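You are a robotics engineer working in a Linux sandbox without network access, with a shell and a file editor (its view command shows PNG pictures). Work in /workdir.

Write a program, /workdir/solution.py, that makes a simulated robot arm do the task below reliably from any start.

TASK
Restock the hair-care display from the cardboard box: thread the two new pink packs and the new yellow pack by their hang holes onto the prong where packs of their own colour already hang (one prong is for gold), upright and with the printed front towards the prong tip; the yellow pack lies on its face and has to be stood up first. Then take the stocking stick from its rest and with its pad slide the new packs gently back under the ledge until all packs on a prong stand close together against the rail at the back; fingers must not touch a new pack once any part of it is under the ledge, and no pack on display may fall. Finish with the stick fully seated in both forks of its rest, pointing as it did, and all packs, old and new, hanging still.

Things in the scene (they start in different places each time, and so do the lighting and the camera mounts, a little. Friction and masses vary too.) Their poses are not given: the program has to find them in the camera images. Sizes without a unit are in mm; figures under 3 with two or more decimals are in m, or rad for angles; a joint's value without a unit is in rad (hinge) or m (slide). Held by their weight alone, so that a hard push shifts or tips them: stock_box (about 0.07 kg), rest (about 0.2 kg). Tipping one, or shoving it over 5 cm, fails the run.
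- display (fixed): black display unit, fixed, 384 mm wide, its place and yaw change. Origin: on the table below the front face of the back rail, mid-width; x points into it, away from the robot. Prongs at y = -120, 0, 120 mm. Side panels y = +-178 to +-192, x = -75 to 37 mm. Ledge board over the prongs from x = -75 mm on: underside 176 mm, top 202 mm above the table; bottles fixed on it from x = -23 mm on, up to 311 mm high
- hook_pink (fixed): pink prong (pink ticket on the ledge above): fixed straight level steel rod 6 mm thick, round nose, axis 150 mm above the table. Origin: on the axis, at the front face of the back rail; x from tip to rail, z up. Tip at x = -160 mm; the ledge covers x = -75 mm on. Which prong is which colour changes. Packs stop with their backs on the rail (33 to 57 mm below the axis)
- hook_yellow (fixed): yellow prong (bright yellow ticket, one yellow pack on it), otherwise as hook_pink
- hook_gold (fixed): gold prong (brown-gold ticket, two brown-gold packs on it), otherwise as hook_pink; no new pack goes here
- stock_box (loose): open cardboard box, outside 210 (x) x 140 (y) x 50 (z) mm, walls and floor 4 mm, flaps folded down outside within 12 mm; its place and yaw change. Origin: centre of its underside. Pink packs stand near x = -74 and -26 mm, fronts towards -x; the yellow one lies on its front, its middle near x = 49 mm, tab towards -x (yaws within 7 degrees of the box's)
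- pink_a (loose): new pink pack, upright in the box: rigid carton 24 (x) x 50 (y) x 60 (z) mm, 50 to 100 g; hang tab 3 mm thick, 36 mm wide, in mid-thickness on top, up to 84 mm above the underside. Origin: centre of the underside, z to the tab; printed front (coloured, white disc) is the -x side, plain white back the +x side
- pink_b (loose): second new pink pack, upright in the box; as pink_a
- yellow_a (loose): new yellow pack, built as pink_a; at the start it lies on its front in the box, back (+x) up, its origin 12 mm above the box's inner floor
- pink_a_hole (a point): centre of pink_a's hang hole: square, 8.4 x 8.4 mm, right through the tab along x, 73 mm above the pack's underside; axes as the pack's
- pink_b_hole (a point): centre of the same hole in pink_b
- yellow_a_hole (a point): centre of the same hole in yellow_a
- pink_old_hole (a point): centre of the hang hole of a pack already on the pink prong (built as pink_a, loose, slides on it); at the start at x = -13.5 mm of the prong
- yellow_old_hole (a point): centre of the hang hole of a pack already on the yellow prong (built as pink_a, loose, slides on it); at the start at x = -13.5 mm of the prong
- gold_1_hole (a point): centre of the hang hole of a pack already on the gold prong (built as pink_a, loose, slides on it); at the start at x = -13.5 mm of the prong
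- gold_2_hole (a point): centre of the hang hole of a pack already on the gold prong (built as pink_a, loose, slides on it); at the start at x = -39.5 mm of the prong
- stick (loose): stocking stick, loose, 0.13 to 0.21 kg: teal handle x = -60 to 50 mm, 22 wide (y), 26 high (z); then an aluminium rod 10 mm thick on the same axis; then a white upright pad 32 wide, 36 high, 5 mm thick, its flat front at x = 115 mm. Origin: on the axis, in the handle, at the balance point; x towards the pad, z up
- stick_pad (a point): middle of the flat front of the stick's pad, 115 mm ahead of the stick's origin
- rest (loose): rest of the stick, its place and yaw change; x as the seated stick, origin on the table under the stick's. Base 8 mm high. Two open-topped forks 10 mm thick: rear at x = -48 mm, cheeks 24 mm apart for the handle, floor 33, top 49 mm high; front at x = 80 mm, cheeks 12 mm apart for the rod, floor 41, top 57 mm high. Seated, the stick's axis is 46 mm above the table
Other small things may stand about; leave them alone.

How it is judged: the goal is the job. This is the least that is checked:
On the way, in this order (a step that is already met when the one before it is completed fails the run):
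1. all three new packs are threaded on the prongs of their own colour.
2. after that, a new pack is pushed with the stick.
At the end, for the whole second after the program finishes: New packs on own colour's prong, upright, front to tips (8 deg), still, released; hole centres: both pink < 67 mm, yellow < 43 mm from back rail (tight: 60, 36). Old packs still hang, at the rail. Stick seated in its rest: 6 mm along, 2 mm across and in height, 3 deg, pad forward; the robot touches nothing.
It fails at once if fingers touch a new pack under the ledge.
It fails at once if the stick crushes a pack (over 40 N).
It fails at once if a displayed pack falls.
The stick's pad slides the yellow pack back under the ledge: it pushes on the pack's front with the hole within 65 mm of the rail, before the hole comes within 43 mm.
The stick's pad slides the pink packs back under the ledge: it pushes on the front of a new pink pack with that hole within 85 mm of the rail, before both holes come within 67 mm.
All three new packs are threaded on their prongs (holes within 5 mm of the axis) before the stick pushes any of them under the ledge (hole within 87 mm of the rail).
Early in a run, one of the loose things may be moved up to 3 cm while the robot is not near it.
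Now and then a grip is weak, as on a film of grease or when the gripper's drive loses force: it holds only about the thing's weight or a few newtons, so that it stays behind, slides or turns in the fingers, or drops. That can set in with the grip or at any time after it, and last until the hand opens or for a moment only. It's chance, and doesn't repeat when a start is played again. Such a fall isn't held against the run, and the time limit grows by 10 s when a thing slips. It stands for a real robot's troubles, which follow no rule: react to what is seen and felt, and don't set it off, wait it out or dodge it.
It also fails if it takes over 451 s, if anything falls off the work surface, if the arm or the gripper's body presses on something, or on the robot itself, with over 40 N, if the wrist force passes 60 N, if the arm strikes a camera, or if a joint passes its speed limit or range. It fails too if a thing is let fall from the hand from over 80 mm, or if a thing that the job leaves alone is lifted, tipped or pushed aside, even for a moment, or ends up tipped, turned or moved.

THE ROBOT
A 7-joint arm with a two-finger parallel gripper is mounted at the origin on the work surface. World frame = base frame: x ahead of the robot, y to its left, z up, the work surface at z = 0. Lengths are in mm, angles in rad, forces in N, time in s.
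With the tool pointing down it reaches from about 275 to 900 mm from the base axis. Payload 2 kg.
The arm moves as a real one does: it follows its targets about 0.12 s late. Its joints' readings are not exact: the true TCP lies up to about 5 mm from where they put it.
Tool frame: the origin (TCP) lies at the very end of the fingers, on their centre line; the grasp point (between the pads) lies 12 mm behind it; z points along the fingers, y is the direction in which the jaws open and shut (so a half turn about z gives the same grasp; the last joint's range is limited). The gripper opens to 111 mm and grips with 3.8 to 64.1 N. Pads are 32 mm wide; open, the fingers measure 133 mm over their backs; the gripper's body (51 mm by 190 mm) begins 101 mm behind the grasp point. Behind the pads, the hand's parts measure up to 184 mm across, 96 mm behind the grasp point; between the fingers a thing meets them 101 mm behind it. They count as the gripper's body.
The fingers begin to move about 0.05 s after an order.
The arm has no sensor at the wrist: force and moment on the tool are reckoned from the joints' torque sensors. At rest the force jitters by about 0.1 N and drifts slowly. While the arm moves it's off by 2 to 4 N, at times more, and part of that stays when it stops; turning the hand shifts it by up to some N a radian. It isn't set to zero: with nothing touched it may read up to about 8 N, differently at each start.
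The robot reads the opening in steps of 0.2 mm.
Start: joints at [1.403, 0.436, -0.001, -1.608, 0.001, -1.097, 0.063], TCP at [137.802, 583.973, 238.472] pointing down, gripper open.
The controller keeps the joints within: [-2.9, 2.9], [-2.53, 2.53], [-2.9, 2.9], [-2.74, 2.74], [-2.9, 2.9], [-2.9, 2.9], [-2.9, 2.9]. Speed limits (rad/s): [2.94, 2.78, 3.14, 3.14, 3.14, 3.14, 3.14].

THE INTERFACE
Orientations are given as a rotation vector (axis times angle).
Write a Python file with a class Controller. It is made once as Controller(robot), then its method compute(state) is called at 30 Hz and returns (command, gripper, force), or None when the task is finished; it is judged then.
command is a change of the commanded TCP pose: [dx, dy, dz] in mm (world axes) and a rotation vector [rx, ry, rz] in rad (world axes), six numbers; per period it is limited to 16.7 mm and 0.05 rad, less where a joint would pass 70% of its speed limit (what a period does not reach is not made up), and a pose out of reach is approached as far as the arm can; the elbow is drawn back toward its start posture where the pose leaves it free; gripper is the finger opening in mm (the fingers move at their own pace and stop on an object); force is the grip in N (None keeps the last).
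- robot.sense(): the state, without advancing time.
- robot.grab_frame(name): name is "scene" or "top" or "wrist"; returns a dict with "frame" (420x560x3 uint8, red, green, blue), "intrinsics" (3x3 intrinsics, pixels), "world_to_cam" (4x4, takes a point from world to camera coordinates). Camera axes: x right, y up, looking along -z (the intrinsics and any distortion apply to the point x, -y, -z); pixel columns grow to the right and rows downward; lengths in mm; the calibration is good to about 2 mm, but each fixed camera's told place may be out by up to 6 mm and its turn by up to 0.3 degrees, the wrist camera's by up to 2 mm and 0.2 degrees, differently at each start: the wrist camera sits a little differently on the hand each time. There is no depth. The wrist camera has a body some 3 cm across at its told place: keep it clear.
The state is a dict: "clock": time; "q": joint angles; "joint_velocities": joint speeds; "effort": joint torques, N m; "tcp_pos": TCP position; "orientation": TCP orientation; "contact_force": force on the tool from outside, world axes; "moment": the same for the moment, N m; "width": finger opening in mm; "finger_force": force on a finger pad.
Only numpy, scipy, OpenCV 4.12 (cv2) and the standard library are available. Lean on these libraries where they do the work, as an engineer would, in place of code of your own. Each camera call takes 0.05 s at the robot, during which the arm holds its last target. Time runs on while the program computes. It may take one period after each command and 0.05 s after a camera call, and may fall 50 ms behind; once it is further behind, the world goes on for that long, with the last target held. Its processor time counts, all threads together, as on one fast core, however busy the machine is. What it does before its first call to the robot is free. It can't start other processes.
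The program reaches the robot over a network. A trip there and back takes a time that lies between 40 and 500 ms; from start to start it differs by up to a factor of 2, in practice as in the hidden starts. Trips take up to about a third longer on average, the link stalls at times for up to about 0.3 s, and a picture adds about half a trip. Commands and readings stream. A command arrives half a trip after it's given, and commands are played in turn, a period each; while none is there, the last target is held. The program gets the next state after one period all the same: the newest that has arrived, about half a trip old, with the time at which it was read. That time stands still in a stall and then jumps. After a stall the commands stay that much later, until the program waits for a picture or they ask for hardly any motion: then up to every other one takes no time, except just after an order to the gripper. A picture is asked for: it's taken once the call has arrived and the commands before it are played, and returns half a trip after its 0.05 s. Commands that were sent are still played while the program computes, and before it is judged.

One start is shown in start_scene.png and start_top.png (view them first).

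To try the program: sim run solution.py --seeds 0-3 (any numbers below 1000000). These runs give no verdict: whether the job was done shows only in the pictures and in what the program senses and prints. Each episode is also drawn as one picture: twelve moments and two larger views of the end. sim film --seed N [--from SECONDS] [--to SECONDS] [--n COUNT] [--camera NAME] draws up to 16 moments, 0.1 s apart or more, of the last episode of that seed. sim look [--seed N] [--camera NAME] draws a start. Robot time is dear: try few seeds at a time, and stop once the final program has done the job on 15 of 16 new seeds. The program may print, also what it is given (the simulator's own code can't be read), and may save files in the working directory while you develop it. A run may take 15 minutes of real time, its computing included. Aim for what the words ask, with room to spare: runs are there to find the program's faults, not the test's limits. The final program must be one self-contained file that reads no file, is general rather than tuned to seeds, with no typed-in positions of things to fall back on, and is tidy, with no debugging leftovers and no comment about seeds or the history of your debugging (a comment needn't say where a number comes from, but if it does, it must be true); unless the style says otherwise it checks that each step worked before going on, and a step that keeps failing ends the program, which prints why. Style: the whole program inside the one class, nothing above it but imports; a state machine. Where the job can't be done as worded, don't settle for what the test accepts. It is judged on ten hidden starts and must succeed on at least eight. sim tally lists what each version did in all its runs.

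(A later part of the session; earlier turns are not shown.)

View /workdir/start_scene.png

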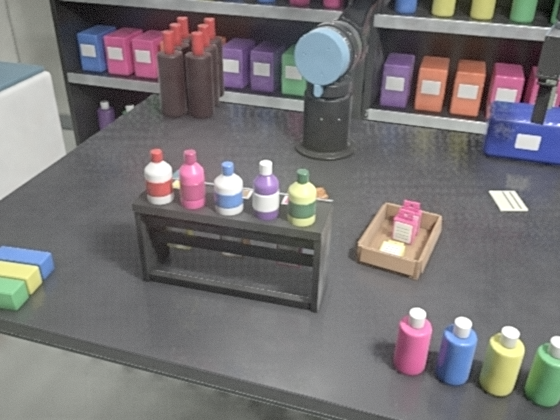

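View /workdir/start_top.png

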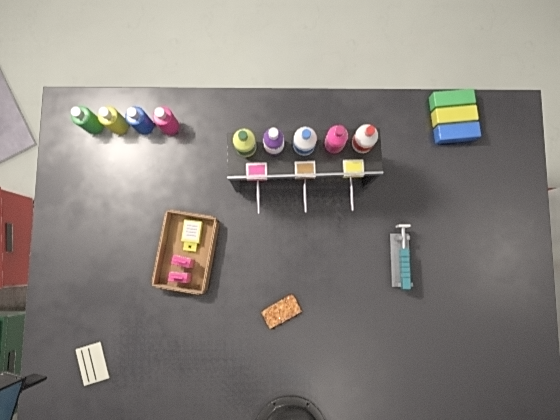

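```bash
cd /workdir; cat > src/head.py <<'E'
import collections
import itertools

import cv2
import numpy as np
from scipy.optimize import least_squares
from scipy.spatial.transform import Rotation


class Controller:
    """Restocks the display: hangs three packs on their prongs and pushes them home with the stick.

    A state machine. Each state is a generator that yields one motion command per period and
    returns the name of the next state:

        survey -> find_pack -> grasp_pack -> carry -> thread -> (next pack) ...
                     ^-- stand_up / set_down --'
        ... -> find_stick -> grasp_stick -> push -> seat -> check_seat -> inspect -> done

    The top camera only says where to look. Everything that needs precision is measured with the
    wrist camera close to where it is needed, so that the errors of the arm's joints cancel.
    Lengths are in mm, angles in degrees (joints in rad), forces in N.
    """

    RATE = 30
    MAX_RETRIES = 4

    # The display and the packs.
    PRONGS = (-120, 0, 120)
    TIP = -160
    PRONG_HEIGHT = 150
    HOLE = (0, 0, 73)
    PACK_THICKNESS = 24
    HANG_AT = (-130, -137)      # where the hole is let go on an empty prong end / behind a new pack
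    SEAT_HEIGHT = 46
    PAD = (115, 0, 0)
    PUSH_HEIGHT = 120
    HUES = {"pink": (326, 24), "yellow": (61, 15), "teal": (183, 22), "warm": (20, 80)}

    PACK_GRIP = 20
    STICK_GRIP = 20
    WIDE_OPEN = 111

    # The arm, identified from its joint and TCP readings: joint axes, the link after each joint,
    # and how strongly its controller draws each joint back to the start posture per period.
    AXES = np.array([(0, 0, 1), (0, 1, 0), (0, 0, 1), (0, -1, 0), (0, 0, 1), (0, -1, 0), (0, 0, 1)], float)
    LINKS = np.array([(0, 90, 307.6), (0, 0, 528.2), (0, -78, 0), (0, 0, 422.2), (0, -50, 0),
                      (0, 0, 355.3), (0, 0, 0)])
    POSTURE_PULL = np.array([0, 0.01, 0.04, 0.03, 0.033, 0.025, 0])
    JOINT_RANGE = np.array([2.75, 2.3, 2.75, 2.66, 2.75, 2.3, 2.8])     # short of the real limits
    JOINT_SPEED = 1.6

    class Trouble(Exception):
        """A step did not work; carries the reason and the state to go on with."""

    def __init__(self, robot):
        self.robot = robot
        self._build_models()
        self.program = self._run()
        self.opening, self.force = self.WIDE_OPEN, self.PACK_GRIP
        self.state = None
        self.history = collections.deque(maxlen=8)
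        self.command = self.home = self.start_joints = self.mount = None

        self.display = self.box = self.rest = self.stick = None     # poses
        self.clutter = np.zeros((0, 4, 4))
        self.prong_of = {}          # colour -> y of its prong in the display
        self.near_prong = {}        # colour -> the display's pose as measured at that prong
        self.to_hang = ["pink", "pink", "yellow"]
        self.to_push = ["pink", "yellow"]
        self.loose = {"pink": [], "yellow": []}
        self.hung = {"pink": [], "yellow": []}
        self.leads = {}             # colour -> places worth a look
        self.target = None          # pose of the pack to be grasped
        self.views = []             # the pictures it was found in
        self.held = None            # model, colour, width and pose in the tool frame of the thing held
        self.drop_off = None        # where a pack that must be regrasped is to be put

    def compute(self, state):
        self.state = state
        self.history.append(state)
        step = next(self.program, None)
        return None if step is None else (list(step), self.opening, self.force)

    def _run(self):
        retries = collections.Counter()
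        name = "survey"
        while name != "done":
            try:
                name = yield from getattr(self, "_state_" + name)()
            except self.Trouble as trouble:
                reason, fallback = trouble.args
                attempt = name, len(self.to_hang)
                retries[attempt] += 1
                print(f"{self.state['clock']:.0f} s, {name}: {reason}")
                if retries[attempt] > self.MAX_RETRIES:
                    print(f"Giving up: step '{name}' keeps failing ({reason}).")
                    return
                name = fallback or name
        print(f"{self.state['clock']:.0f} s: the display is restocked and the stick is in its rest.")
E
cat > src/motion.py <<'E'

    # ------------------------------------------------------------------ motion

    def _down(self, x, y, z, yaw, tilt=0.0):
        """Tool pose pointing down, the camera on the side of the yaw, tilted towards that side."""
        return self._pose(x, y, z, yaw, -tilt, 180)

    def _measured(self):
        pose = np.eye(4)
        pose[:3, :3] = Rotation.from_rotvec(self.state["orientation"]).as_matrix()
        pose[:3, 3] = self.state["tcp_pos"]
        return pose

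    def _path(self, start, goal, speed=280.0):
        """Tool poses, one per period, of a smooth straight move that never winds up the wrist."""
        ends = []
        for pose in (start, goal):
            yaw, pitch, roll = Rotation.from_matrix(pose[:3, :3] * (1, -1, -1)).as_euler("ZYX")
            bearing = np.arctan2(pose[1, 3], pose[0, 3])
            ends.append(np.r_[pose[:3, 3], bearing + (yaw - bearing + np.pi) % (2 * np.pi) - np.pi,
                              pitch, roll])
        change = ends[1] - ends[0]
        distance = np.linalg.norm(change[:3])
        duration = max(1.875 * distance / speed, np.sqrt(distance / 140), 0.3,
                       np.linalg.norm(change[3:] * (1.7, 2.6, 2.6)) * max(1, 150 / speed))
        time = np.linspace(0, 1, int(duration * self.RATE) + 2)[1:, None]
        values = ends[0] + change * time ** 3 * (10 - 15 * time + 6 * time ** 2)
        poses = np.tile(np.eye(4), (len(time), 1, 1))
        poses[:, :3, :3] = Rotation.from_euler("ZYX", values[:, 3:]).as_matrix() * (1, -1, -1)
        poses[:, :3, 3] = values[:, :3]
        return poses

    def _step_to(self, pose):
        turn = cv2.Rodrigues(pose[:3, :3] @ self.command[:3, :3].T)[0].ravel()
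        step = np.r_[pose[:3, 3] - self.command[:3, 3], turn]
        self.command = pose
        return step

    def _move(self, goal, speed=280.0):
        for pose in self._path(self.command, goal, speed):
            yield self._step_to(pose)

    def _pause(self, seconds):
        end = self.state["clock"] + seconds
        while self.state["clock"] < end:
            yield np.zeros(6)

    def _settle(self):
        """Wait until the arm has arrived and is still; if it fell short, carry on from there."""
        end = self.state["clock"] + 2.0
        while self.state["clock"] < end:
            yield np.zeros(6)
            distance, angle = self._difference(self._measured(), self.command)
            if distance < 2 and angle < 0.4 and np.abs(self.state["joint_velocities"]).max() < 0.012:
                return
        self.command = self._measured()

    def _arrive(self, goal, speed=100.0):
        """Move to a pose and take out what error is left once the arm is quite still."""
        yield from self._move(goal, speed)
        yield from self._settle()
        yield from self._pause(0.7)
        self.command = self._measured()
        yield from self._move(goal)

    def _mean_force(self, count):
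        return np.mean([state["contact_force"] for state in list(self.history)[-count:]], 0)

    def _feel(self, shift, speed, limit):
        """Move straight, from standstill, until a force opposes; returns whether one did."""
        tare, start = self._mean_force(5), self.command
        length = np.linalg.norm(shift)
        ramp = np.minimum(np.arange(1, length / speed * self.RATE + 8) / 6, 1)
        shares = np.cumsum(np.minimum(ramp, ramp[::-1]))
        shares, waited = iter(shares / shares[-1]), None
        while waited is None or self.state["clock"] < waited:
            share = next(shares, None)
            if share is None and waited is None:
                waited = self.state["clock"] + 0.9
            yield np.zeros(6) if share is None else self._step_to(self._shifted(start, share * shift))
            if (tare - self._mean_force(2)) @ shift / length > limit:
                reached = (self._measured() - start)[:3, 3] @ shift / length ** 2
                stop = self._shifted(start, reached * shift)
                for pose in np.linspace(self.command, stop, 4)[1:]:
                    yield self._step_to(pose)
                yield from self._pause(0.7)
                return True
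        return False

    def _jaws(self, opening, force=None):
        """Order the fingers and wait until they have got there or stopped on something."""
        before, end = self.state["width"], self.state["clock"] + 2.5
        self.opening, self.force = opening, force or self.force
        while self.state["clock"] < end:
            yield np.zeros(6)
            first, last = self.history[0], self.state
            stopped = abs(first["width"] - last["width"]) < 0.3 and last["clock"] > first["clock"] + 0.15
            if abs(last["width"] - opening) < 1 or (stopped and abs(last["width"] - before) > 2):
                return

    def _look(self):
        """A wrist picture with the arm at rest."""
        yield from self._settle()
        view = self._view(self.robot.grab_frame("wrist"), self.state["width"])
        yield np.zeros(6)
        return view

    # ------------------------------------------------------------------ planning

    def _kinematics(self, joints):
        """Tool position, orientation and Jacobian (in m and rad)."""
        turn, place, origins, axes = np.eye(3), np.zeros(3), [], []
        for axis, link, angle in zip(self.AXES, self.LINKS, joints):
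            origins.append(place)
            axes.append(turn @ axis)
            turn = turn @ cv2.Rodrigues(axis * angle)[0]
            place = place + turn @ link
        jacobian = np.vstack([np.cross(axes, place - origins).T / 1000, np.transpose(axes)])
        return place, turn * (-1, -1, 1), jacobian

    def _reachable(self, waypoints):
        """Whether the arm's controller would follow these moves well inside its joints' limits."""
        joints, stride = np.array(self.state["q"]), 3
        for start, goal in zip([self._measured(), *waypoints], waypoints):
            for pose in [*self._path(start, goal)[::stride], goal, goal]:
                place, turn, jacobian = self._kinematics(joints)
                error = np.r_[(pose[:3, 3] - place) / 1000, cv2.Rodrigues(pose[:3, :3] @ turn.T)[0].ravel()]
                inverse = jacobian.T @ np.linalg.inv(jacobian @ jacobian.T + 1e-4 * np.eye(6))
                pull = stride * self.POSTURE_PULL * (self.start_joints - joints)
                step = pull + inverse @ (error - jacobian @ pull)
                joints = joints + step
                if ((np.abs(joints) > np.maximum(self.JOINT_RANGE, np.abs(self.state["q"]) + 0.03)).any()
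                        or np.abs(step).max() > self.JOINT_SPEED * stride / self.RATE or joints[3] > -0.4):
                    return False
        return True

    def _obstacles(self):
        things = [(self.display, self.display_model), (self.box, self.box_model),
                  (self.rest, self.rest_model), (self.stick, self.stick_model)]
        things += [(pose, self.pack_model) for poses in (*self.loose.values(), *self.hung.values())
                   for pose in poses]
        table_and_base = self._blocks((-1500, 1500, -1500, 1500, -200, -8), (-120, 120, -120, 120, 0, 400))
        return np.concatenate([table_and_base, self.clutter,
                               *[pose @ model["bulk"] for pose, model in things if pose is not None]])

    def _load(self):
        """Blocks of the hand and of what it holds, in the tool frame."""
        if self.held is None:
            return self._hand(self.opening)
        return np.concatenate([self._hand(self.held["width"]), self.held["pose"] @ self.held["model"]["bulk"]])

    def _clearance(self, start, goal, load, obstacles):
        distance, angle = self._difference(start, goal)
        path = self._path(start, goal)
        picks = np.linspace(0, len(path) - 1, int(distance / 10 + angle / 3) + 2).astype(int)
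        return min(self._gap(pose @ load, obstacles) for pose in path[picks])

    def _route(self, start, goal, load, obstacles):
        """Waypoints of a clear way to a goal: straight, over the things, or in front of the display."""
        def aside(pose, height, front):
            depth = self._apply(np.linalg.inv(self.display), pose[:3, 3])[0]
            return self._shifted(pose, self.display[:3, 0] * min(front - depth, 0)
                                 + (0, 0, max(height - pose[2, 3], 0)))

        needed = min(8.0, *(self._gap(pose @ load, obstacles) - 1 for pose in (start, goal)))
        ways = [[goal]] + [[aside(start, *detour), aside(goal, *detour), goal]
                           for detour in ((150, 999), (0, -250), (170, -270), (230, 999), (240, -330))]
        for way in ways:
            way = [pose for before, pose in zip([start, *way], way)
                   if pose is goal or not np.allclose(before, pose, atol=0.01)]
            if all(self._clearance(a, b, load, obstacles) > needed for a, b in zip([start, *way], way)):
                return way
        return None

    def _way_to(self, goal):
        way = self._route(self.command, goal, self._load(), self._obstacles())
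        return way if way and self._reachable(way) else None

    def _travel(self, goal):
        way = self._way_to(goal)
        if way is None:
            way = self._way_to(self._down(*self._apply(self.display, (-300, 0, 190)), self._yaw(self.display)))
            for pose in way or []:
                yield from self._move(pose)
            yield from self._settle()
            way = self._way_to(goal)
        if way is None:
            raise self.Trouble("no clear way to where the hand must go", None)
        for pose in way:
            yield from self._move(pose)

    def _look_at(self, point, yaw, distance=300.0, tilts=(0, 25, 40)):
        """Two wrist pictures of a point from side by side; none if it cannot be got into view."""
        self.opening = self.WIDE_OPEN
        load, obstacles = self._load(), self._obstacles()
        sight = -self.mount[:3, 2] + 0.07 * self.mount[:3, 1]
        for tilt, farther in itertools.product(tilts, (0, 60)):
            pose = self._down(0, 0, 0, yaw, tilt)
            pose[:3, 3] = point - pose[:3, :3] @ (self.mount[:3, 3] + (distance + farther) * sight)
            poses = [pose @ self._pose(y=side) for side in (-35, 35)]
            poses.sort(key=lambda pose: self._difference(pose, self.command)[0])
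            eye = self._apply(pose, self.mount[:3, 3])
            ledge = self.display @ self._blocks((-105, 37, -192, 192, 176, 205))
            if (self._clearance(*poses, load, obstacles) > 10 and not self._hidden(point[None], eye, ledge)[0]
                    and self._way_to(poses[0])):
                yield from self._travel(poses[0])
                first = yield from self._look()
                yield from self._move(poses[1])
                return [first, (yield from self._look())]
        return []

    def _exit(self, model, pose, grasp, width, obstacles):
        """For a grasp: the best pose to come from and leave to, and the hand's least clearance."""
        tool, hand = pose @ grasp, self._hand(width + 22)
        floor = min(self._corners(pose @ block)[:, 2].min() for block in model["bulk"])
        height = min(self._corners(tool @ block)[:, 2].min() for block in hand) - floor
        if height < 2.5 or tool[2, 2] > -0.45 or self._gap(tool @ hand, obstacles) < 1:
            return None, -1
        thing = np.linalg.inv(grasp) @ model["bulk"]
        for shift in ((0, 0, 75), -70 * tool[:3, 2], (0, 0, 25) - 90 * self.display[:3, 0]):
            outside = self._shifted(tool, shift)
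            gap = self._clearance(tool, outside, hand, obstacles)
            if gap > 1 and self._gap(outside @ thing, obstacles) > min(4, self._gap(tool @ thing, obstacles)):
                return outside, gap
        return None, -1

    def _grasps(self, model, pose, options, obstacles):
        """The clear ones of (cost, grasp, width), as (grasp, width, approach pose), best first."""
        clear = []
        for cost, grasp, width in options:
            outside, gap = self._exit(model, pose, grasp, width, obstacles)
            if outside is not None:
                clear.append((cost + 2 * max(0, 8 - gap), grasp, width, outside))
        return [item[1:] for item in sorted(clear, key=lambda item: item[0])]

    def _grasp_at(self, x, y, z, yaw, tilt):
        """Tool pose in a thing's frame with the middle of the pads at a point."""
        return self._down(x, y, z, yaw, tilt) @ self._pose(z=12)

    def _standing_places(self, near):
        """Upright poses for a pack, in the box or before the display, easy to grasp again."""
        places = []
        spots = [self._apply(self.box, (x, 0, 4)) for x in (-30, 10, 50)]
        spots += [self._apply(self.display, (x, y, 0)) for x in (-235, -285) for y in (-120, -60, 0, 60, 120)]
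        for spot, turn in itertools.product(spots, (0, -20, 20, -50, 50, -85, 85, -120, 120)):
            bearing = np.degrees(np.arctan2(spot[1], spot[0]))
            cost = abs(turn) + np.linalg.norm(spot[:2] - near[:2]) / 5
            places.append((cost, self._pose(*spot, bearing / 2 + turn)))
        return [pose for _, pose in sorted(places, key=lambda item: item[0])]

    def _can_stand(self, place, grasp, width, obstacles):
        """Whether a pack held in this grasp can be put at a place, let go, and grasped from above."""
        tool = place @ grasp
        return (self._gap(place @ self.pack_model["bulk"], obstacles) > 8
                and self._gap(place @ self._grasp_at(0, 0, 42, 0, 0) @ self._hand(72), obstacles) > 6
                and self._gap(tool @ self._hand(width + 22), obstacles) > 6
                and self._clearance(tool, self._shifted(tool, (0, 0, 75)), self._hand(width + 22), obstacles) > 6)

    def _plan_pack_grasp(self, pose):
        """A grasp to thread the pack with or, failing that, one to stand it up with.

        Returns the grasp, its width, the approach pose and the place to stand it (or None).
        """
        obstacles = self._obstacles()
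        ready = [(tilt + (x + 4) / 2, self._grasp_at(x, 0, 42, 0, tilt), 50)
                 for tilt in (0, 10, 20) for x in (-4, 0, 4)]
        for grasp, width, outside in self._grasps(self.pack_model, pose, ready, obstacles):
            way = self._route(self.command, outside, self._hand(width + 22), obstacles)
            if way and self._reachable([*way, pose @ grasp]):
                return grasp, width, outside, None

        options = []
        for (yaw, width), tilt, shift in itertools.product(
                ((0, 50), (180, 50), (90, 24), (270, 24)), (-58, -50, -40, -25, 0, 25, 40, 50, 58), (0, 6, 12)):
            sideways = -np.sign(tilt) * shift * self._pose(yaw=yaw)[:2, 0]
            grasp = self._grasp_at(*sideways, 40, yaw, tilt)
            lean = np.degrees(np.arccos(np.clip(-(pose @ grasp)[2, 2], -1, 1)))
            options.append((shift + (tilt ** 2 + 1.4 * lean ** 2) / 50 + (width < 50) * 10, grasp, width))
        places = self._standing_places(pose[:3, 3])
        for grasp, width, outside in self._grasps(self.pack_model, pose, options, obstacles)[:10]:
            way = self._route(self.command, outside, self._hand(width + 22), obstacles)
            if not (way and self._reachable([*way, pose @ grasp])):
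                continue
            load = np.concatenate([self._hand(width), np.linalg.inv(grasp) @ self.pack_model["bulk"]])
            free = (place for place in places if self._can_stand(place, grasp, width, obstacles))
            for place in itertools.islice(free, 40):
                above = self._shifted(place @ grasp, (0, 0, 60))
                if self._reachable([*way, outside, above, place @ grasp]) and self._route(
                        outside, above, load, obstacles):
                    return grasp, width, outside, place
        raise self.Trouble("the pack lies where it cannot be grasped", "find_pack")
E
cat > src/find.py <<'E'

    # ------------------------------------------------------------------ finding things

    def _blobs(self, view, colour, height, least):
        """Centres of the patches of a colour, taken to lie at a height, the largest first."""
        mask = np.uint8(self._tint(view, colour) * view["open"] > 0.5)
        mask = cv2.morphologyEx(mask, cv2.MORPH_CLOSE, np.ones((3, 3), np.uint8))
        _, _, stats, centres = cv2.connectedComponentsWithStats(mask)
        order = [i for i in np.argsort(-stats[:, 4]) if i and stats[i, 4] >= least]
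        return list(self._lift(view, centres[order], height))

    def _in_work_area(self, point):
        depth = self._apply(np.linalg.inv(self.display), point)[0]
        return depth < -20 and 230 < np.hypot(*point[:2]) < 820 and point[0] > 0

    def _without_display(self, view):
        """The view with the ledge and the packs on the prongs left out."""
        view = {**view, "open": view["open"].copy()}
        hung = [pose @ self._blocks((-17, 17, -30, 30, -5, 89))[0]
                for poses in self.hung.values() for pose in poses]
        self._blank(view, [*(self.display @ self._blocks(
            (-82, 37, -192, 192, 176, 206), (-25, 37, -192, 192, 202, 311), (-54, 0, -150, 150, 74, 160))), *hung])
        return view

    def _resting(self, model, attitudes, point, floor, step):
        """Poses over a point, at every yaw, with these (pitch, roll) and the lowest corner on a floor."""
        poses = []
        corners = np.vstack([self._corners(block) for block in model["bulk"]])
        for (pitch, roll), yaw in itertools.product(attitudes, range(0, 360, step)):
            pose = self._pose(0, 0, 0, yaw, pitch, roll)
            middle = self._apply(pose, model["middle"])
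            poses.append(self._shifted(pose, (*(point - middle)[:2], floor - self._apply(pose, corners)[:, 2].min())))
        return poses

    def _best_pose(self, model, poses, views, colour, reach):
        """The best of many guesses after refinement: (quality, pose)."""
        results = []
        for _, pose in self._slide(model, poses, views, colour, reach, 0.4)[:8]:
            pose, support = self._fit(model, pose, views, (10, 10, 5, 3, 3, 15), colour, (10, 7, 5, 3, 2))
            results.append(((self._match(model, pose, views, colour) + support) / 2, pose))
        return max(results, key=lambda item: item[0])

    def _floor(self, point):
        inside = (np.abs(self._apply(np.linalg.inv(self.box), point)[:2]) < (105, 70)).all()
        return 4.0 if inside else 0.0

    def _find_packs(self, views, colour, count):
        """Poses of up to this many loose packs of a colour, however they stand, lie or lean."""
        flat = [(0, 0), (-90, 0), (90, 0), (0, 90), (0, -90)]
        leaning = [(pitch, 0) for pitch in (-115, -60, -30, 30, 60, 115)]
        leaning += [(0, roll) for roll in (-60, -30, 30, 60)]
        views = [self._without_display(view) for view in views]
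        found = []
        while len(found) < count:
            seeds = [point for point in self._blobs(views[0], colour, 35, 350) if self._in_work_area(point)]
            if not seeds:
                break
            best = -1, None
            for attitudes in (flat, leaning):
                if best[0] < 0.68:
                    poses = self._resting(self.pack_model, attitudes, seeds[0], self._floor(seeds[0]), 15)
                    best = max(best, self._best_pose(self.pack_model, poses, views, colour, 44),
                               key=lambda item: item[0])
            if best[0] < 0.5:
                break
            found.append(best[1])
            for view in views:
                self._blank(view, best[1] @ self._blocks((-14, 14, -27, 27, -2, 62), (-4, 4, -20, 20, 60, 86)))
        return found

    def _find_stick(self, views):
        """Pose of the stick, in its rest or fallen on the table; None if it is not seen."""
        seeds = [point for point in self._blobs(views[0], "teal", 35, 500) if self._in_work_area(point)]
        if not seeds:
            return None
        best = -1, None
        for attitudes, floor in (([(0, 0)], self.SEAT_HEIGHT - 18), ([(-1.7, 0), (-1.7, 90)], 0),
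                                 ([(pitch, roll) for pitch in (-14, 14) for roll in (0, 90)], 5)):
            if best[0] < 0.75:
                poses = self._resting(self.stick_model, attitudes, seeds[0], floor, 8)
                best = max(best, self._best_pose(self.stick_model, poses, views, "teal", 40),
                           key=lambda item: item[0])
        quality, pose = best
        if quality < 0.5:
            return None
        return pose if pose[2, 2] > -0.5 else pose @ self._pose(roll=180)

    def _track_box(self, views, reach, turns, scale):
        guesses = [self.box @ self._pose(yaw=turn) for turn in turns]
        score, pose = self._slide(self.box_model, guesses, views, "warm", reach, scale)[0]
        if score > 0.3:
            self.box, _ = self._fit(self.box_model, pose, views, (8, 8, 2, 0.2, 0.2, 4), "warm", (8, 6, 5))
        return score

    def _track_rest(self, views, screens, guess):
        """Refine the rest's pose; it is kept as guessed if its edges are not seen."""
        pose, support = self._fit(self.rest_model, guess, views, (3, 3, 2, 0.3, 0.3, 2), None,
                                  (7, 4, 3, 2), screens)
        self.rest = pose if support > 0.35 else guess

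    def _hung_blocks(self):
        return np.reshape([pose @ self.pack_model["solids"] for poses in self.hung.values()
                           for pose in poses], (-1, 4, 4))

    def _holding(self):
        return abs(self.state["width"] - self.held["width"]) < 5

    def _in_hand(self, view):
        """Where the held thing is in the tool frame now; None if it cannot be made out."""
        model, colour, before = self.held["model"], self.held["colour"], self.held["pose"]
        screens = np.linalg.inv(view["tool"]) @ self._hung_blocks()
        views = [self._from_hand(view)]
        leeway = (8, 1, 8, 0.5, 12, 0.5)
        pose, support = self._fit(model, before, views, leeway, None, (3, 2, 2), screens)
        if support > 0.62:
            return pose
        pivot = self._pose(z=-12)
        guesses = [pivot @ self._pose(pitch=turn) @ np.linalg.inv(pivot) @ before for turn in range(-60, 61, 6)]
        results = [(support + self._match(model, pose, views, colour), pose)]
        for _, guess in self._slide(model, guesses, views, colour, 30, 0.4, axes=(0, 2))[:8]:
            pose, support = self._fit(model, guess, views, leeway, colour, (10, 7, 5, 3, 2), screens)
            results.append((support + self._match(model, pose, views, colour), pose))
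        quality, pose = max(results, key=lambda item: item[0])
        return pose if quality > 0.9 else None

    def _slip(self, pose, point):
        """How far a point of the held thing has moved in the plane of the pads, plus its turn."""
        if pose is None:
            return np.inf
        before = self.held["pose"]
        shift = (self._apply(pose, point) - self._apply(before, point))[[0, 2]]
        turn = Rotation.from_matrix(pose[:3, :3] @ before[:3, :3].T).as_rotvec(degrees=True)[1]
        return max(np.linalg.norm(shift), abs(turn) * 0.7)
E
cat > src/states.py <<'E'

    # ------------------------------------------------------------------ states: looking around

    def _state_survey(self):
        """From the top camera: roughly where the display, the box, the packs and the stick are."""
        self.command = self.home = self._measured()
        self.start_joints = np.array(self.state["q"])
        self.mount = np.linalg.inv(self.robot.grab_frame("wrist")["world_to_cam"] @ self.home)
        top = self._view(self.robot.grab_frame("top"))
        yield np.zeros(6)

        lines = cv2.morphologyEx(top["image"].min(2), cv2.MORPH_TOPHAT, np.ones((7, 7), np.uint8))
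        top["tints"]["bright"] = np.clip(lines / 50, 0, 1)
        pose = self._pose(*self._lift(top, [(280, 210)], 0)[0])
        for turns, reach in ((range(-30, 31, 3), 420), (np.arange(-3, 3.1, 0.75), 24)):
            guesses = [pose @ self._pose(yaw=turn) for turn in turns]
            score, pose = self._slide(self.outline_model, guesses, [top], "bright", reach, 1.0)[0]
        if score < 0.25:
            raise self.Trouble("the display is not in the top picture", None)
        self.display = pose

        top = self._without_display(top)
        warm = [point for point in self._blobs(top, "warm", 40, 1200) if self._in_work_area(point)]
        self._note_leads(top)
        if not (warm and all(self.leads.values())):
            raise self.Trouble("box, packs or stick are not in the top picture", None)
        self.box = self._pose(*warm[0][:2])
        if self._track_box([top], 30, range(-60, 61, 3), 1.0) < 0.3:
            raise self.Trouble("the box is not in the top picture", None)
        self._blank(top, [self.box @ self._blocks((-125, 125, -90, 90, 0, 85))[0]])
        self.clutter = self._blocks(*[(x - 55, x + 55, y - 55, y + 55, 0, 40)
                                      for x, y, _ in self._blobs(top, "warm", 10, 120)])
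        return "measure_display"

    def _note_leads(self, top):
        for colour in ("pink", "yellow", "teal"):
            self.leads[colour] = [point for point in self._blobs(top, colour, 35, 35) if self._in_work_area(point)]

    def _state_measure_display(self):
        """From above with the wrist camera: the display's pose and the colour of each prong."""
        views = []
        for y in (60, -60):
            goal = self.display @ self._down(-145, y, 205, 0)
            yield from self._travel(goal)
            views.append((yield from self._look()))
        guesses = [self.display @ self._pose(yaw=turn) for turn in (-2, 0, 2)]
        _, pose = self._slide(self.display_model, guesses, views, "warm", 30, 0.4)[0]
        pose, support = self._fit(self.display_model, pose, views, (8, 8, 5, 0.2, 0.2, 3), "warm", (12, 8, 5, 3, 2))
        if support < 0.5:
            raise self.Trouble("the display's edges do not fit", None)
        self.display = pose
        for colour in self.to_push:
            shares = []
            for y in self.PRONGS:
                view = views[0] if y >= 0 else views[1]
                pixel = self._project(view, self._apply(pose, (-56, y, 200)))
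                shares.append(cv2.getRectSubPix(self._tint(view, colour), (30, 20), tuple(pixel)).mean())
            if np.sum(np.array(shares) > 0.5) != 1:
                raise self.Trouble(f"there is not exactly one {colour} ticket", None)
            self.prong_of[colour] = self.PRONGS[np.argmax(shares)]
        return "find_pack"

    def _state_search(self):
        """Something is lost: get the arm out of the top camera's way and look for it."""
        self.held, self.opening = None, self.WIDE_OPEN
        lost_near = self.command[:3, 3]
        yield from self._travel(self.home)
        yield from self._settle()
        self._note_leads(self._without_display(self._view(self.robot.grab_frame("top"))))
        colour = self.to_hang[0] if self.to_hang else "teal"
        self.leads[colour].sort(key=lambda point: np.linalg.norm(point - lost_near))
        for y in (self.prong_of.get(colour), 0):    # the top camera cannot see below the packs that hang
            self.leads[colour].append(self._apply(self.display, (-110, y or 0, 20)))
        return "find_pack" if self.to_hang else "find_stick"

    # ------------------------------------------------------------------ states: the packs

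    def _state_find_pack(self):
        colour = self.to_hang[0]
        if not self.leads[colour]:
            raise self.Trouble(f"no {colour} pack where it was expected", "search")
        lead = self.leads[colour][0]
        bearing = np.degrees(np.arctan2(lead[1], lead[0]))
        views = yield from self._look_at(lead, self._yaw(self.box) if self._floor(lead) else bearing)
        found = self._find_packs(views, colour, self.to_hang.count(colour)) if views else []
        if not found:
            self.leads[colour].pop(0)
            return "find_pack"
        if np.linalg.norm(lead - self.box[:3, 3]) < 150:
            self._track_box(views, 44, (-8, -4, 0, 4, 8), 0.25)
        for other in set(self.to_hang):
            seen = found if other == colour else self._find_packs(views, other, self.to_hang.count(other))
            kept = [pose for pose in self.loose[other] if np.linalg.norm(pose[:3, 3] - lead) > 160]
            self.loose[other] = (seen + kept if seen else self.loose[other])[:self.to_hang.count(other)]
            if other != colour and seen:
                self.leads[other] = [self._apply(pose, self.pack_model["middle"]) for pose in self.loose[other]]
        nearest = min(range(len(found)), key=lambda i: np.hypot(*found[i][:2, 3]))
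        self.target, self.views = self.loose[colour].pop(nearest), views
        self.leads[colour] = [self._apply(pose, self.pack_model["middle"])
                              for pose in (self.target, *self.loose[colour])]
        return "grasp_pack"

    def _take(self, model, colour, pose, grasp, width, outside, force, retry):
        """Approach a thing, measure it again from close by, close the fingers on it and lift it."""
        self.opening = width + 22
        yield from self._travel(outside)
        view = yield from self._look()
        close, support = self._fit(model, pose, [view], (6, 6, 3, 1, 1, 3), colour, (12, 8, 5, 3, 2))
        if support + self._match(model, close, [view], colour) < 0.9:
            raise self.Trouble("it is no longer where it was seen", retry)
        way_out = outside[:3, 3] - (pose @ grasp)[:3, 3]
        yield from self._move(self._shifted(close @ grasp, way_out * 0.6), 150)
        yield from self._move(close @ grasp, 90)
        views = [view, (yield from self._look())]
        if all(self._difference(other["tool"], view["tool"])[1] < 15 for other in self.views):
            views += self.views
        close, _ = self._fit(model, close, views, (3, 3, 3, 1, 1, 2), None, (4, 3, 2))
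        yield from self._jaws(max(width - 25, 0), force)
        self.held = {"model": model, "colour": colour, "width": width,
                     "pose": np.linalg.inv(views[1]["tool"]) @ close}
        if self._holding():
            yield from self._move(self._shifted(self.command, way_out), 130)
            view = yield from self._look()
        if not self._holding():
            self.held = None
            yield from self._jaws(width + 22)
            yield from self._move(outside, 130)
            raise self.Trouble("the fingers did not keep hold of it", retry)
        expected = self.held["pose"]
        seen, support = self._fit(model, expected, [self._from_hand(view)], (3, 3, 1, 2, 3, 2), colour, (8, 5, 3, 2))
        if support > 0.55 and self._slip(seen, model["middle"]) < 2.5:
            self.held["pose"] = seen
        return view

    def _state_grasp_pack(self):
        grasp, width, outside, self.drop_off = self._plan_pack_grasp(self.target)
        view = yield from self._take(self.pack_model, self.to_hang[0], self.target, grasp, width, outside,
                                     self.PACK_GRIP, "find_pack")
        self._check_pack(view, 2 if self.drop_off is None else 5)
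        return "carry" if self.drop_off is None else "stand_up"

    def _check_pack(self, view, tolerance):
        """Raise unless the pack still sits in the fingers as it did."""
        if not self._holding():
            raise self.Trouble("the pack fell out of the fingers", "search")
        pose = self._in_hand(view)
        if self._slip(pose, self.HOLE) > tolerance:
            if pose is not None:
                self.held["pose"] = pose
            raise self.Trouble("the pack slipped in the fingers", "set_down")

    def _put(self, place, margin):
        """Lower the held pack on to a place from a margin above it, let go and rise."""
        colour, width = self.held["colour"], self.held["width"]
        tool = place @ np.linalg.inv(self.held["pose"])
        yield from self._move(self._shifted(tool, (0, 0, margin)), 130)
        yield from self._settle()
        room = min(self._corners(tool @ block)[:, 2].min() for block in self._hand(width)) - self._floor(place[:3, 3])
        yield from self._feel(np.array([0, 0, -margin - np.clip(room - 7, -margin / 2, 7)]), 10, 4)
        self.held = None
        yield from self._jaws(width + 22)
        yield from self._move(self._shifted(self.command, (0, 0, 75)), 130)
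        self.leads[colour].insert(0, self._apply(place, self.pack_model["middle"]))
        self.loose[colour].insert(0, place)

    def _state_stand_up(self):
        """Turn the held pack upright and put it down, so that it can be grasped from above."""
        yield from self._travel(self._shifted(self.drop_off @ np.linalg.inv(self.held["pose"]), (0, 0, 60)))
        self._check_pack((yield from self._look()), 4)
        yield from self._put(self.drop_off, 8)
        return "find_pack"

    def _state_set_down(self):
        """The grip is not to be trusted: put the pack down close by, to take it afresh."""
        if not self._holding():
            raise self.Trouble("the pack fell out of the fingers", "search")
        grasp, obstacles = np.linalg.inv(self.held["pose"]), self._obstacles()
        here = self.command @ self.held["pose"]
        places = self._standing_places(here[:3, 3])
        if here[2, 2] > 0.9:
            places.insert(0, self._pose(*here[:2, 3], self._floor(here[:3, 3]), self._yaw(here)))
        for place in places:
            above = self._shifted(place @ grasp, (0, 0, 60))
            if (above[2, 2] < -0.4 and self._can_stand(place, grasp, self.held["width"], obstacles)
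                    and self._way_to(above)):
                yield from self._travel(above)
                break
        else:
            place = self._shifted(here, (0, 0, 8 - min(self._corners(here @ block)[:, 2].min()
                                                       for block in self.pack_model["bulk"])))
        yield from self._put(place, 20)
        return "find_pack"

    def _tool_for_hole(self, x, lower=0.0):
        """The tool pose that has the held pack upright with its hole on its prong's axis at x."""
        colour = self.held["colour"]
        pack = self.near_prong.get(colour, self.display) @ self._pose(
            x, self.prong_of[colour], self.PRONG_HEIGHT - self.HOLE[2] - lower)
        return pack @ np.linalg.inv(self.held["pose"])

    def _measure_prong(self, views, leeway):
        colour = self.held["colour"]
        model = self.prong_models[self.prong_of[colour]]
        screens = np.concatenate([self._hung_blocks(), *[view["tool"] @ self.held["pose"]
                                  @ self.pack_model["solids"] for view in views[-1:]]])
        return self._fit(model, self.near_prong.get(colour, self.display), views, leeway, None,
                         (7, 4, 3, 2), screens)

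    def _state_carry(self):
        """Bring the pack before its prong and measure the prong from both sides."""
        colour = self.held["colour"]
        views = []
        for side in (0,) if self.hung[colour] else (40, -40, 0):
            goal = self._shifted(self._tool_for_hole(self.TIP - 32), side * self.display[:3, 1])
            yield from self._move(goal) if views else self._travel(goal)
            views.append((yield from self._look()))
            self._check_pack(views[-1], 2)
        if not self.hung[colour]:
            pose, support = self._measure_prong(views, (0.01, 3, 3, 0.01, 0.01, 0.3))
            if support < 0.4:
                raise self.Trouble("the prong's edges do not fit", None)
            self.near_prong[colour] = pose
        return "thread"

    def _hole_on_prong(self, pack, colour):
        """The place of a pack's hole: along its prong, and its distance from the axis."""
        x, y, z = self._apply(np.linalg.inv(self.near_prong[colour]) @ pack, self.HOLE)
        return x, np.hypot(y - self.prong_of[colour], z - self.PRONG_HEIGHT)

    def _state_thread(self):
        """Slide the hole over the tip, making sure it is on before going further."""
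        colour = self.held["colour"]
        axis = self.near_prong[colour][:3, 0]
        yield from self._arrive(self._tool_for_hole(self.TIP - 8))
        self._check_pack((yield from self._look()), 1.5)
        depth = self.TIP - 8
        final = self.HANG_AT[bool(self.hung[colour])]
        for goal in (self.TIP + 10, final, final):
            if goal - depth < 4:
                break
            blocked = yield from self._feel((goal - depth) * axis, 12, 6)
            view = yield from self._look()
            if not self._holding():
                return "release"
            pose = self._in_hand(view)
            if pose is None and not blocked:
                depth = goal
                continue
            slip = self._slip(pose, self.HOLE)
            if pose is not None and slip > 1.5:
                self.held["pose"] = pose
            depth, off_axis = self._hole_on_prong(view["tool"] @ self.held["pose"], colour)
            if depth < self.TIP + 4 or off_axis > 6:
                yield from self._move(self._shifted(self.command, -32 * axis), 60)
                if not self.hung[colour]:
                    del self.near_prong[colour]
                raise self.Trouble("the tip missed the hole", "set_down" if slip > 1.5 else "carry")
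            if slip > 1.5:
                final = min(final, depth + 16)
        return "release"

    def _state_release(self):
        """Let the pack hang, rise, and see that it does."""
        colour = self.held["colour"]
        display, y = self.near_prong[colour], self.prong_of[colour]
        depth, _ = self._hole_on_prong(self.command @ self.held["pose"], colour)
        yield from self._move(self._shifted(self.command, (0, 0, -0.8)))
        self.held = None
        yield from self._jaws(72)
        yield from self._move(self._shifted(self.command, (0, 0, 62) - 20 * display[:3, 0]), 130)
        view = yield from self._look()

        def hanging(x):
            return display @ self._pose(x, y, self.PRONG_HEIGHT - 1.2 - self.HOLE[2])

        others = [hanging(max(self._hole_on_prong(pose, colour)[0], depth + self.PACK_THICKNESS))
                  for pose in self.hung[colour]]
        self.hung[colour] = others
        pose, support = self._fit(self.pack_model, hanging(depth), [view], (6, 2, 1, 2, 3, 6), colour,
                                  (10, 6, 3, 2), self._hung_blocks())
        depth, off_axis = self._hole_on_prong(pose, colour)
        if self._match(self.pack_model, pose, [view], colour) < 0.15 or off_axis > 8 or depth < self.TIP:
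            raise self.Trouble("the pack is not hanging on the prong", "search")
        self.hung[colour].append(hanging(depth))
        self.to_hang.pop(0)
        self.leads[colour] = [self._apply(pose, self.pack_model["middle"]) for pose in self.loose[colour]]
        print(f"{self.state['clock']:.0f} s: a {colour} pack hangs {-depth:.0f} mm from the rail")
        return "find_pack" if self.to_hang else "find_stick"

    # ------------------------------------------------------------------ states: the stick

    def _sight_stick(self):
        """Look at the stick, and at the rest if the stick is on it."""
        while self.leads["teal"]:
            lead = self.leads["teal"][0]
            yaw = self._yaw(self.display if self.rest is None else self.rest)
            self.views = yield from self._look_at(lead + 20 * self._pose(yaw=yaw)[:3, 0], yaw, 320)
            pose = self._find_stick(self.views) if self.views else None
            if pose is not None:
                self.stick, self.leads["teal"] = pose, [pose[:3, 3]]
                guess = pose @ self._pose(z=-self.SEAT_HEIGHT) if self.rest is None else self.rest
                if np.linalg.norm(guess[:2, 3] - pose[:2, 3]) < 60:
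                    self._track_rest(self.views, pose @ self.stick_model["bulk"], guess)
                return
            self.leads["teal"].pop(0)
        raise self.Trouble("the stick is not where it was expected", "search")

    def _state_find_stick(self):
        yield from self._sight_stick()
        return "grasp_stick"

    def _state_grasp_stick(self):
        pose, self.stick = self.stick, None
        obstacles = self._obstacles()
        options = [(abs(tilt - 10) + abs(x - 3) + 2 * z, self._grasp_at(x, 0, z, 0, tilt), 22)
                   for tilt in (10, 0, 25, 40) for x in (3, -20, 25, -40) for z in (2, 6, 12)]
        for grasp, width, outside in self._grasps(self.stick_model, pose, options, obstacles):
            way = self._route(self.command, outside, self._hand(width + 22), obstacles)
            if way and self._reachable([*way, pose @ grasp]):
                break
        else:
            raise self.Trouble("the stick lies where it cannot be grasped", "find_stick")
        view = yield from self._take(self.stick_model, "teal", pose, grasp, width, outside,
                                     self.STICK_GRIP, "find_stick")
        self._check_stick(view, "seat")
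        balanced = abs(grasp[0, 3]) < 12 and grasp[2, 2] < -0.88
        return "push" if self.to_push and balanced else "seat"

    def _check_stick(self, view, fallback):
        """Follow small shifts of the stick in the fingers; raise on large ones."""
        if not self._holding():
            raise self.Trouble("the stick fell out of the fingers", "search")
        pose = self._in_hand(view)
        slip = self._slip(pose, (0, 0, 0))
        if pose is not None and slip > 1.5:
            self.held["pose"] = pose
        if slip > 4:
            raise self.Trouble("the stick slipped in the fingers", fallback)

    def _state_push(self):
        """Slide the packs of one prong back until they are felt to stand against the rail."""
        colour = self.to_push[0]
        display, y = self.near_prong[colour], self.prong_of[colour]
        tight = -self.PACK_THICKNESS * (len(self.hung[colour]) + 1)

        def tool_for_pad(x):
            return display @ self._pose(x - self.PAD[0], y, self.PUSH_HEIGHT) @ np.linalg.inv(self.held["pose"])

        yield from self._travel(tool_for_pad(self.TIP - 20))
        self._check_stick((yield from self._look()), "seat")
        yield from self._move(tool_for_pad(self.TIP - 10))
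        yield from self._settle()
        blocked = yield from self._feel((tight - 5 - self.TIP + 10) * display[:3, 0], 25, 8)
        if not blocked:
            yield from self._feel(8 * display[:3, 0], 1.5, 3)
        end = self._measured()
        yield from self._move(self._shifted(self.command, -8 * display[:3, 0]), 20)
        yield from self._move(tool_for_pad(self.TIP - 20), 150)
        self._check_stick((yield from self._look()), "seat")
        reached = self._apply(np.linalg.inv(display) @ end @ self.held["pose"], self.PAD)[0]
        if reached < tight - 4:
            raise self.Trouble(f"the {colour} packs stopped {tight - reached:.0f} mm short", None)
        self.hung[colour] = [display @ self._pose(tight + 12 + 24 * i, y, self.PRONG_HEIGHT - 1.2 - self.HOLE[2])
                             for i in range(len(self.hung[colour]))]
        self.to_push.pop(0)
        return "push" if self.to_push else "seat"

    def _state_seat(self):
        """Measure the rest from both sides of the held stick and lower the stick into the forks."""
        def tool_for(y, height):
            return self.rest @ self._pose(0, y, self.SEAT_HEIGHT + height) @ np.linalg.inv(self.held["pose"])

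        views = []
        for side in (42, -42):
            yield from self._move(tool_for(side, 40)) if views else self._travel(tool_for(side, 40))
            view = yield from self._look()
            self._check_stick(view, None)
            view["hand"] = np.concatenate([view["hand"], view["tool"] @ self.held["pose"] @ self.stick_model["bulk"]])
            views.append(view)
        self._track_rest(views, (), self.rest)
        yield from self._move(tool_for(0, 32))
        yield from self._arrive(tool_for(0, 20))
        self._check_stick((yield from self._look()), None)
        yield from self._feel((tool_for(0, 3) - self.command)[:3, 3], 12, 5)
        height = (self._measured() - tool_for(0, 0))[2, 3]
        if height > 6:
            yield from self._move(tool_for(0, 40), 100)
            raise self.Trouble("the stick came down on a fork", None)
        yield from self._feel(np.array([0, 0, -height - 1.5]), 4, 3)
        self.held = None
        yield from self._jaws(44)
        yield from self._move(self._shifted(self.command, (0, 0, 70)), 130)
        self.stick = self.rest @ self._pose(z=self.SEAT_HEIGHT)
        self.leads["teal"] = [self.stick[:3, 3]]
        return "check_seat"

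    def _state_check_seat(self):
        yield from self._sight_stick()
        offset = np.linalg.inv(self.rest @ self._pose(z=self.SEAT_HEIGHT)) @ self.stick
        if (np.abs(offset[:3, 3]) > (4, 2, 4)).any() or self._difference(offset, np.eye(4))[1] > 3:
            raise self.Trouble("the stick is not fully seated", "grasp_stick")
        return "grasp_stick" if self.to_push else "inspect"

    def _state_inspect(self):
        """Look under the ledge: the front pack of each stack must hang where a tight stack ends."""
        for colour in sorted(self.hung, key=self.prong_of.get):
            point = self._apply(self.hung[colour][0], (-12, 0, 30))
            views = yield from self._look_at(point, np.degrees(np.arctan2(point[1], point[0])) + 4, 330, (42,))
            if not views:
                raise self.Trouble("the packs cannot be got into view", None)
            display, _ = self._fit(self.display_model, self.display, views, (3, 3, 3, 0.2, 0.2, 0.3), None, (7, 4, 3, 2))
            tight = self.PACK_THICKNESS * (len(self.hung[colour]) + 0.5)
            ledge = display @ self._blocks((-77, 37, -192, 192, 176, 203))
            results = []
            for out in (0, 6, 14, 26):
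                guess = display @ self._pose(-tight - out, self.prong_of[colour], self.PRONG_HEIGHT - 1.2 - self.HOLE[2])
                results.append(self._fit(self.pack_model, guess, views, (6, 2, 0.5, 2, 2, 5), colour, (8, 5, 3, 2), ledge))
            pose, support = max(results, key=lambda item: item[1])
            distance = -self._apply(np.linalg.inv(display) @ pose, self.HOLE)[0]
            print(f"{self.state['clock']:.0f} s: the front {colour} pack is {distance:.1f} mm from the rail")
            if support < 0.25 or distance > tight + 4.5:
                self.to_push.append(colour)
        yield from self._move(self._down(*self.command[:3, 3], self._yaw(self.command)) @ self._pose(-20, 0, -20))
        yield from self._settle()
        if self.to_push:
            raise self.Trouble("packs are not tight against the rail", "find_stick")
        return "done"
E
python3 - <<'E'
s=open('src/models.py').read()
s=s.replace('''        self.display_model = self._model(''','''        self.prong_models = {y: self._model(rods=[(self.TIP + 4, -80, y, self.PRONG_HEIGHT, 3)])
                             for y in self.PRONGS}
        self.outline_model = self._model(painted=[
            (-77, -71, -192, 192, 201, 202), *[(self.TIP, -80, y - 3, y + 3, 150, 151) for y in self.PRONGS]])
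        self.display_model = self._model(''')
s=s.replace('''        return {"edges": np.array(edges), "painted": solids[:len(painted)], "solids": cores,
                "prints": prints, "bulk": self._blocks(*painted, *plain, *bars, *unseen),
                "middle": solids[0, :3, 3] if len(solids) else np.zeros(3)}''','''        edges = np.array(edges)
        return {"edges": edges, "painted": solids[:len(painted)], "solids": cores, "prints": prints,
                "bulk": self._blocks(*painted, *plain, *bars, *unseen),
                "middle": solids[0, :3, 3] if len(solids) else edges[:, 0].mean(0)}''')
a=s.index("        self.box_model");b=s.index("        self.prong_models")
s=s[:a]+'''        self.box_model = self._model(painted=[(-108, 108, -73, 73, 0, 49)], piece=20.0)
        self.box_model["bulk"] = self._blocks((-114, -101, -79, 79, 0, 50), (101, 114, -79, 79, 0, 50),
                                              (-114, 114, -79, -66, 0, 50), (-114, 114, 66, 79, 0, 50))
'''+s[b:]
open('src/models.py','w').write(s)
s=open('src/vision.py').read()
s=s.replace("axes=(0, 1), peaks=1)","axes=(0, 1))")
s=s.replace('''            for _ in range(peaks):
                _, score, _, (column, row) = cv2.minMaxLoc(total)
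                found.append((score / len(views), self._shifted(pose, shifts[row, column])))
                cv2.circle(total, (column, row), 10, -9, -1)
''','''            _, score, _, (column, row) = cv2.minMaxLoc(total)
            found.append((score / len(views), self._shifted(pose, shifts[row, column])))
''')
s=s.replace("1.5 * weights * np.sign","0.7 * weights * np.sign")
s=s.replace("np.arange(-reach, reach + 1, 2.0)","np.arange(-reach, reach + 1, max(2.0, reach / 100))")
open('src/vision.py','w').write(s)
E
cat > dev/dbg.py <<'E'


_Base = Controller
import pickle, time, os, traceback
class _Rob:
    def __init__(s, r, c): s.r=r; s.c=c
    def sense(s): return s.r.sense()
    def grab_frame(s, n):
        f=s.r.grab_frame(n); c=s.c
        c.pics.append(dict(cam=n,f=f,st=c.state,name=c.cur,held=None if c.held is None else {k:v for k,v in c.held.items() if k!='model'}))
        return f
def _p6(T): return np.r_[T[:3,3],Rotation.from_matrix(T[:3,:3]).as_euler('ZYX',degrees=True)].round(2)
class Controller(_Base):
    def __init__(s, robot):
        import warnings; warnings.simplefilter('ignore')
        np.set_printoptions(precision=2,suppress=True,linewidth=200)
        s.pics=[]; s.log=[]; s.cur=''; s.fits=[]; s.txt=[]
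        _Base.__init__(s,_Rob(robot,s))
        for n in dir(_Base):
            if n.startswith('_state_'):
                def w(f=getattr(s,n),n=n):
                    s.cur=n[7:]; s.say('==',n[7:],np.array(s.state['q']))
                    try: return (yield from f())
                    except s.Trouble as t:
                        s.say('!!!!',t.args); raise
                setattr(s,n,w)
        s.mname={id(getattr(s,n)):n[:-6] for n in dir(s) if n.endswith('_model') and n!='_model'}
    def say(s,*a): s.txt.append('%.1f '%s.state['clock']+' '.join(map(str,a)))
    def _fit(s,model,start,views,leeway,*a,**k):
        r=_Base._fit(s,model,start,views,leeway,*a,**k)
        import sys; fn=sys._getframe(1).f_code.co_name
        nm=s.mname.get(id(model),'prong')
        s.fits.append((len(s.pics)-1,fn,nm,r[0],r[1],np.allclose(views[0].get('tool',0),np.eye(4))))
        if fn!='_best_pose': s.say('  fit',len(s.pics)-1,fn,nm,_p6(r[0]),'sup %.2f'%r[1],*(['hole',s._apply(r[0],s.HOLE)] if nm=='pack' else []))
        return r
    def _best_pose(s,model,*a):
        t=time.process_time();r=_Base._best_pose(s,model,*a); s.say('  best',len(s.pics)-1,a[2],'%.2f'%r[0],_p6(r[1]),'cpu %.2f'%(time.process_time()-t))
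        s.fits.append((len(s.pics)-1,'BEST',s.mname[id(model)],r[1],r[0],False)); return r
    def _feel(s,shift,speed,limit):
        i=len(s.log);t=s._mean_force(5);p=s.command[:3,3]
        r=yield from _Base._feel(s,shift,speed,limit)
        u=shift/np.linalg.norm(shift);F=np.array([l[0]['contact_force'] for l in s.log[i:]])-t
        s.say('  feel',shift,r,'went %.1f'%((s.command[:3,3]-p)@u),'peak %.1f'%(-F@u).max(),'absmax',np.abs(F).max(0)); return r
    def _plan_pack_grasp(s,pose):
        t=time.process_time();r=_Base._plan_pack_grasp(s,pose); s.say('  plan',_p6(r[0]),r[1],None if r[3] is None else _p6(r[3]),'cpu %.2f'%(time.process_time()-t)); return r
    def compute(s,st):
        s.log.append((st,s.command,s.cur,s.opening))
        try: r=_Base.compute(s,st)
        except Exception: traceback.print_exc(); s.say(traceback.format_exc()); print(traceback.format_exc()); r=None
        if r is None or (st['clock']>445 and not hasattr(s,'saved')):
            s.saved=1
            tag='%05d'%(abs(s.pics[1]['f']['world_to_cam'][:3,3].sum())*1000%100000)
            print('log',tag)
            pickle.dump(dict(log=s.log,pics=s.pics,fits=s.fits,mount=s.mount,display=s.display),open(f'/workdir/log/{tag}.pkl','wb'))
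            open(f'/workdir/log/{tag}.txt','w').write('\n'.join(s.txt)+'\n')
        return r
E
cat > build.sh <<'E'
cd /workdir; cat src/head.py src/states.py src/find.py src/motion.py src/vision.py src/models.py src/geom.py > solution.py; cat solution.py dev/dbg.py > dev/run.py
E
sh build.sh
cat > dev/t5.py <<'E'
from t import *
sys.path.insert(0,'.')
from solution import Controller
st,d=pickle.load(open('log/p0.pkl','rb'))
class R:
    def grab_frame(s,n): return d[n]
c=Controller(R());c.state=st;c.history.append(st)
t=time.time();g=c._state_survey()
try:
    while 1: next(g)
except StopIteration as e: print(e.value,time.time()-t)
print(p6(c.display),p6(c.box),c.leads,c.clutter[:,:3,3])
V=load('p2',c);V1=load('p1',c)
t=time.time();print(c._way_to(c.display@c._down(-145,60,205,0)),time.time()-t)
vs=[V['bL'],V['bR']]
t=time.time();P=c._find_packs(vs,'pink',2);print([p6(p) for p in P],time.time()-t)
t=time.time();Y=c._find_packs([V['bF'],V['bA']],'yellow',1);print([p6(p) for p in Y],time.time()-t)
print(c._track_box(vs,44,(-8,-4,0,4,8),.25),p6(c.box))
B=c._model(plain=[(-105,105,-70,70,0,50),(-101,101,-66,66,4,50.1)])
B['solids']=B['solids'][:0]
out=[draw(c,v,[(B,c.box)]+[(c.pack_model,p) for p in P+Y],1.5) for v in (V['bL'],V1['box0'])]
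t=time.time();S=c._find_stick([V['sL'],V['sR']]);print(p6(S),time.time()-t)
c.state=pickle.load(open('log/p2.pkl','rb'))[1][3][3];c.command=c._measured()
for p in P+Y:
    t=time.time();r=c._plan_pack_grasp(p);print(p6(r[0]),r[1],p6(r[2]),None if r[3] is None else p6(r[3]),time.time()-t)
mont(out,'m.png',2)
E
python3 dev/t5.py 2>&1 | grep -v -i -e gimbal -e 'def p6'
```

View /workdir/m.png

```text
measure_display 0.22658014297485352
[743.73 -20.19   0.    -5.25   0.     0.  ] [514.12 307.75   0.04  -0.27   0.    -0.  ] {'pink': [array([442.41, 323.17,  35.  ]), array([486.35, 315.3 ,  35.  ])], 'yellow': [array([538.76, 303.34,  35.  ])], 'teal': [array([ 474.73, -275.94,   35.  ])]} [[ 534.83  769.99   20.  ]
 [ 330.34   29.92   20.  ]
 [ 903.97 -479.79   20.  ]
 [ 878.2   532.79   20.  ]
 [ 876.98  370.44   20.  ]]
[array([[  1.  ,  -0.09,  -0.  , 604.82],
       [ -0.09,  -1.  ,  -0.  ,  52.83],
       [  0.  ,   0.  ,  -1.  , 205.  ],
       [  0.  ,   0.  ,   0.  ,   1.  ]])] 0.040444374084472656
[array([477.13, 310.19,   3.05,  -1.41,   0.57,  -0.9 ]), array([434.09, 316.59,   4.23,   1.36,   0.46,  -0.2 ])] 0.8719561100006104
[array([598.27, 305.56,  13.24,  14.36, -88.44, -16.95])] 0.46927309036254883
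0.5449832677841187 [504.62 309.87   0.     0.37  -0.03   0.01]
[ 477.44 -268.87   47.27   11.35    0.33    0.32] 1.292799949645996
[ -4.  -0.  30.   0.   0. 180.] 50 [473.44 310.75 108.08  -1.41   0.57 179.1 ] None 0.027028799057006836
[ -4.  -0.  30.   0.   0. 180.] 50 [430.33 316.6  109.26   1.36   0.46 179.8 ] None 0.026981115341186523
[  2.81  -0.    32.29   0.    50.   180.  ] 50 [566.1  307.05  91.89  -2.22 -38.5  179.42] [514.62 309.93   4.01  15.53   0.     0.  ] 0.06861162185668945
```

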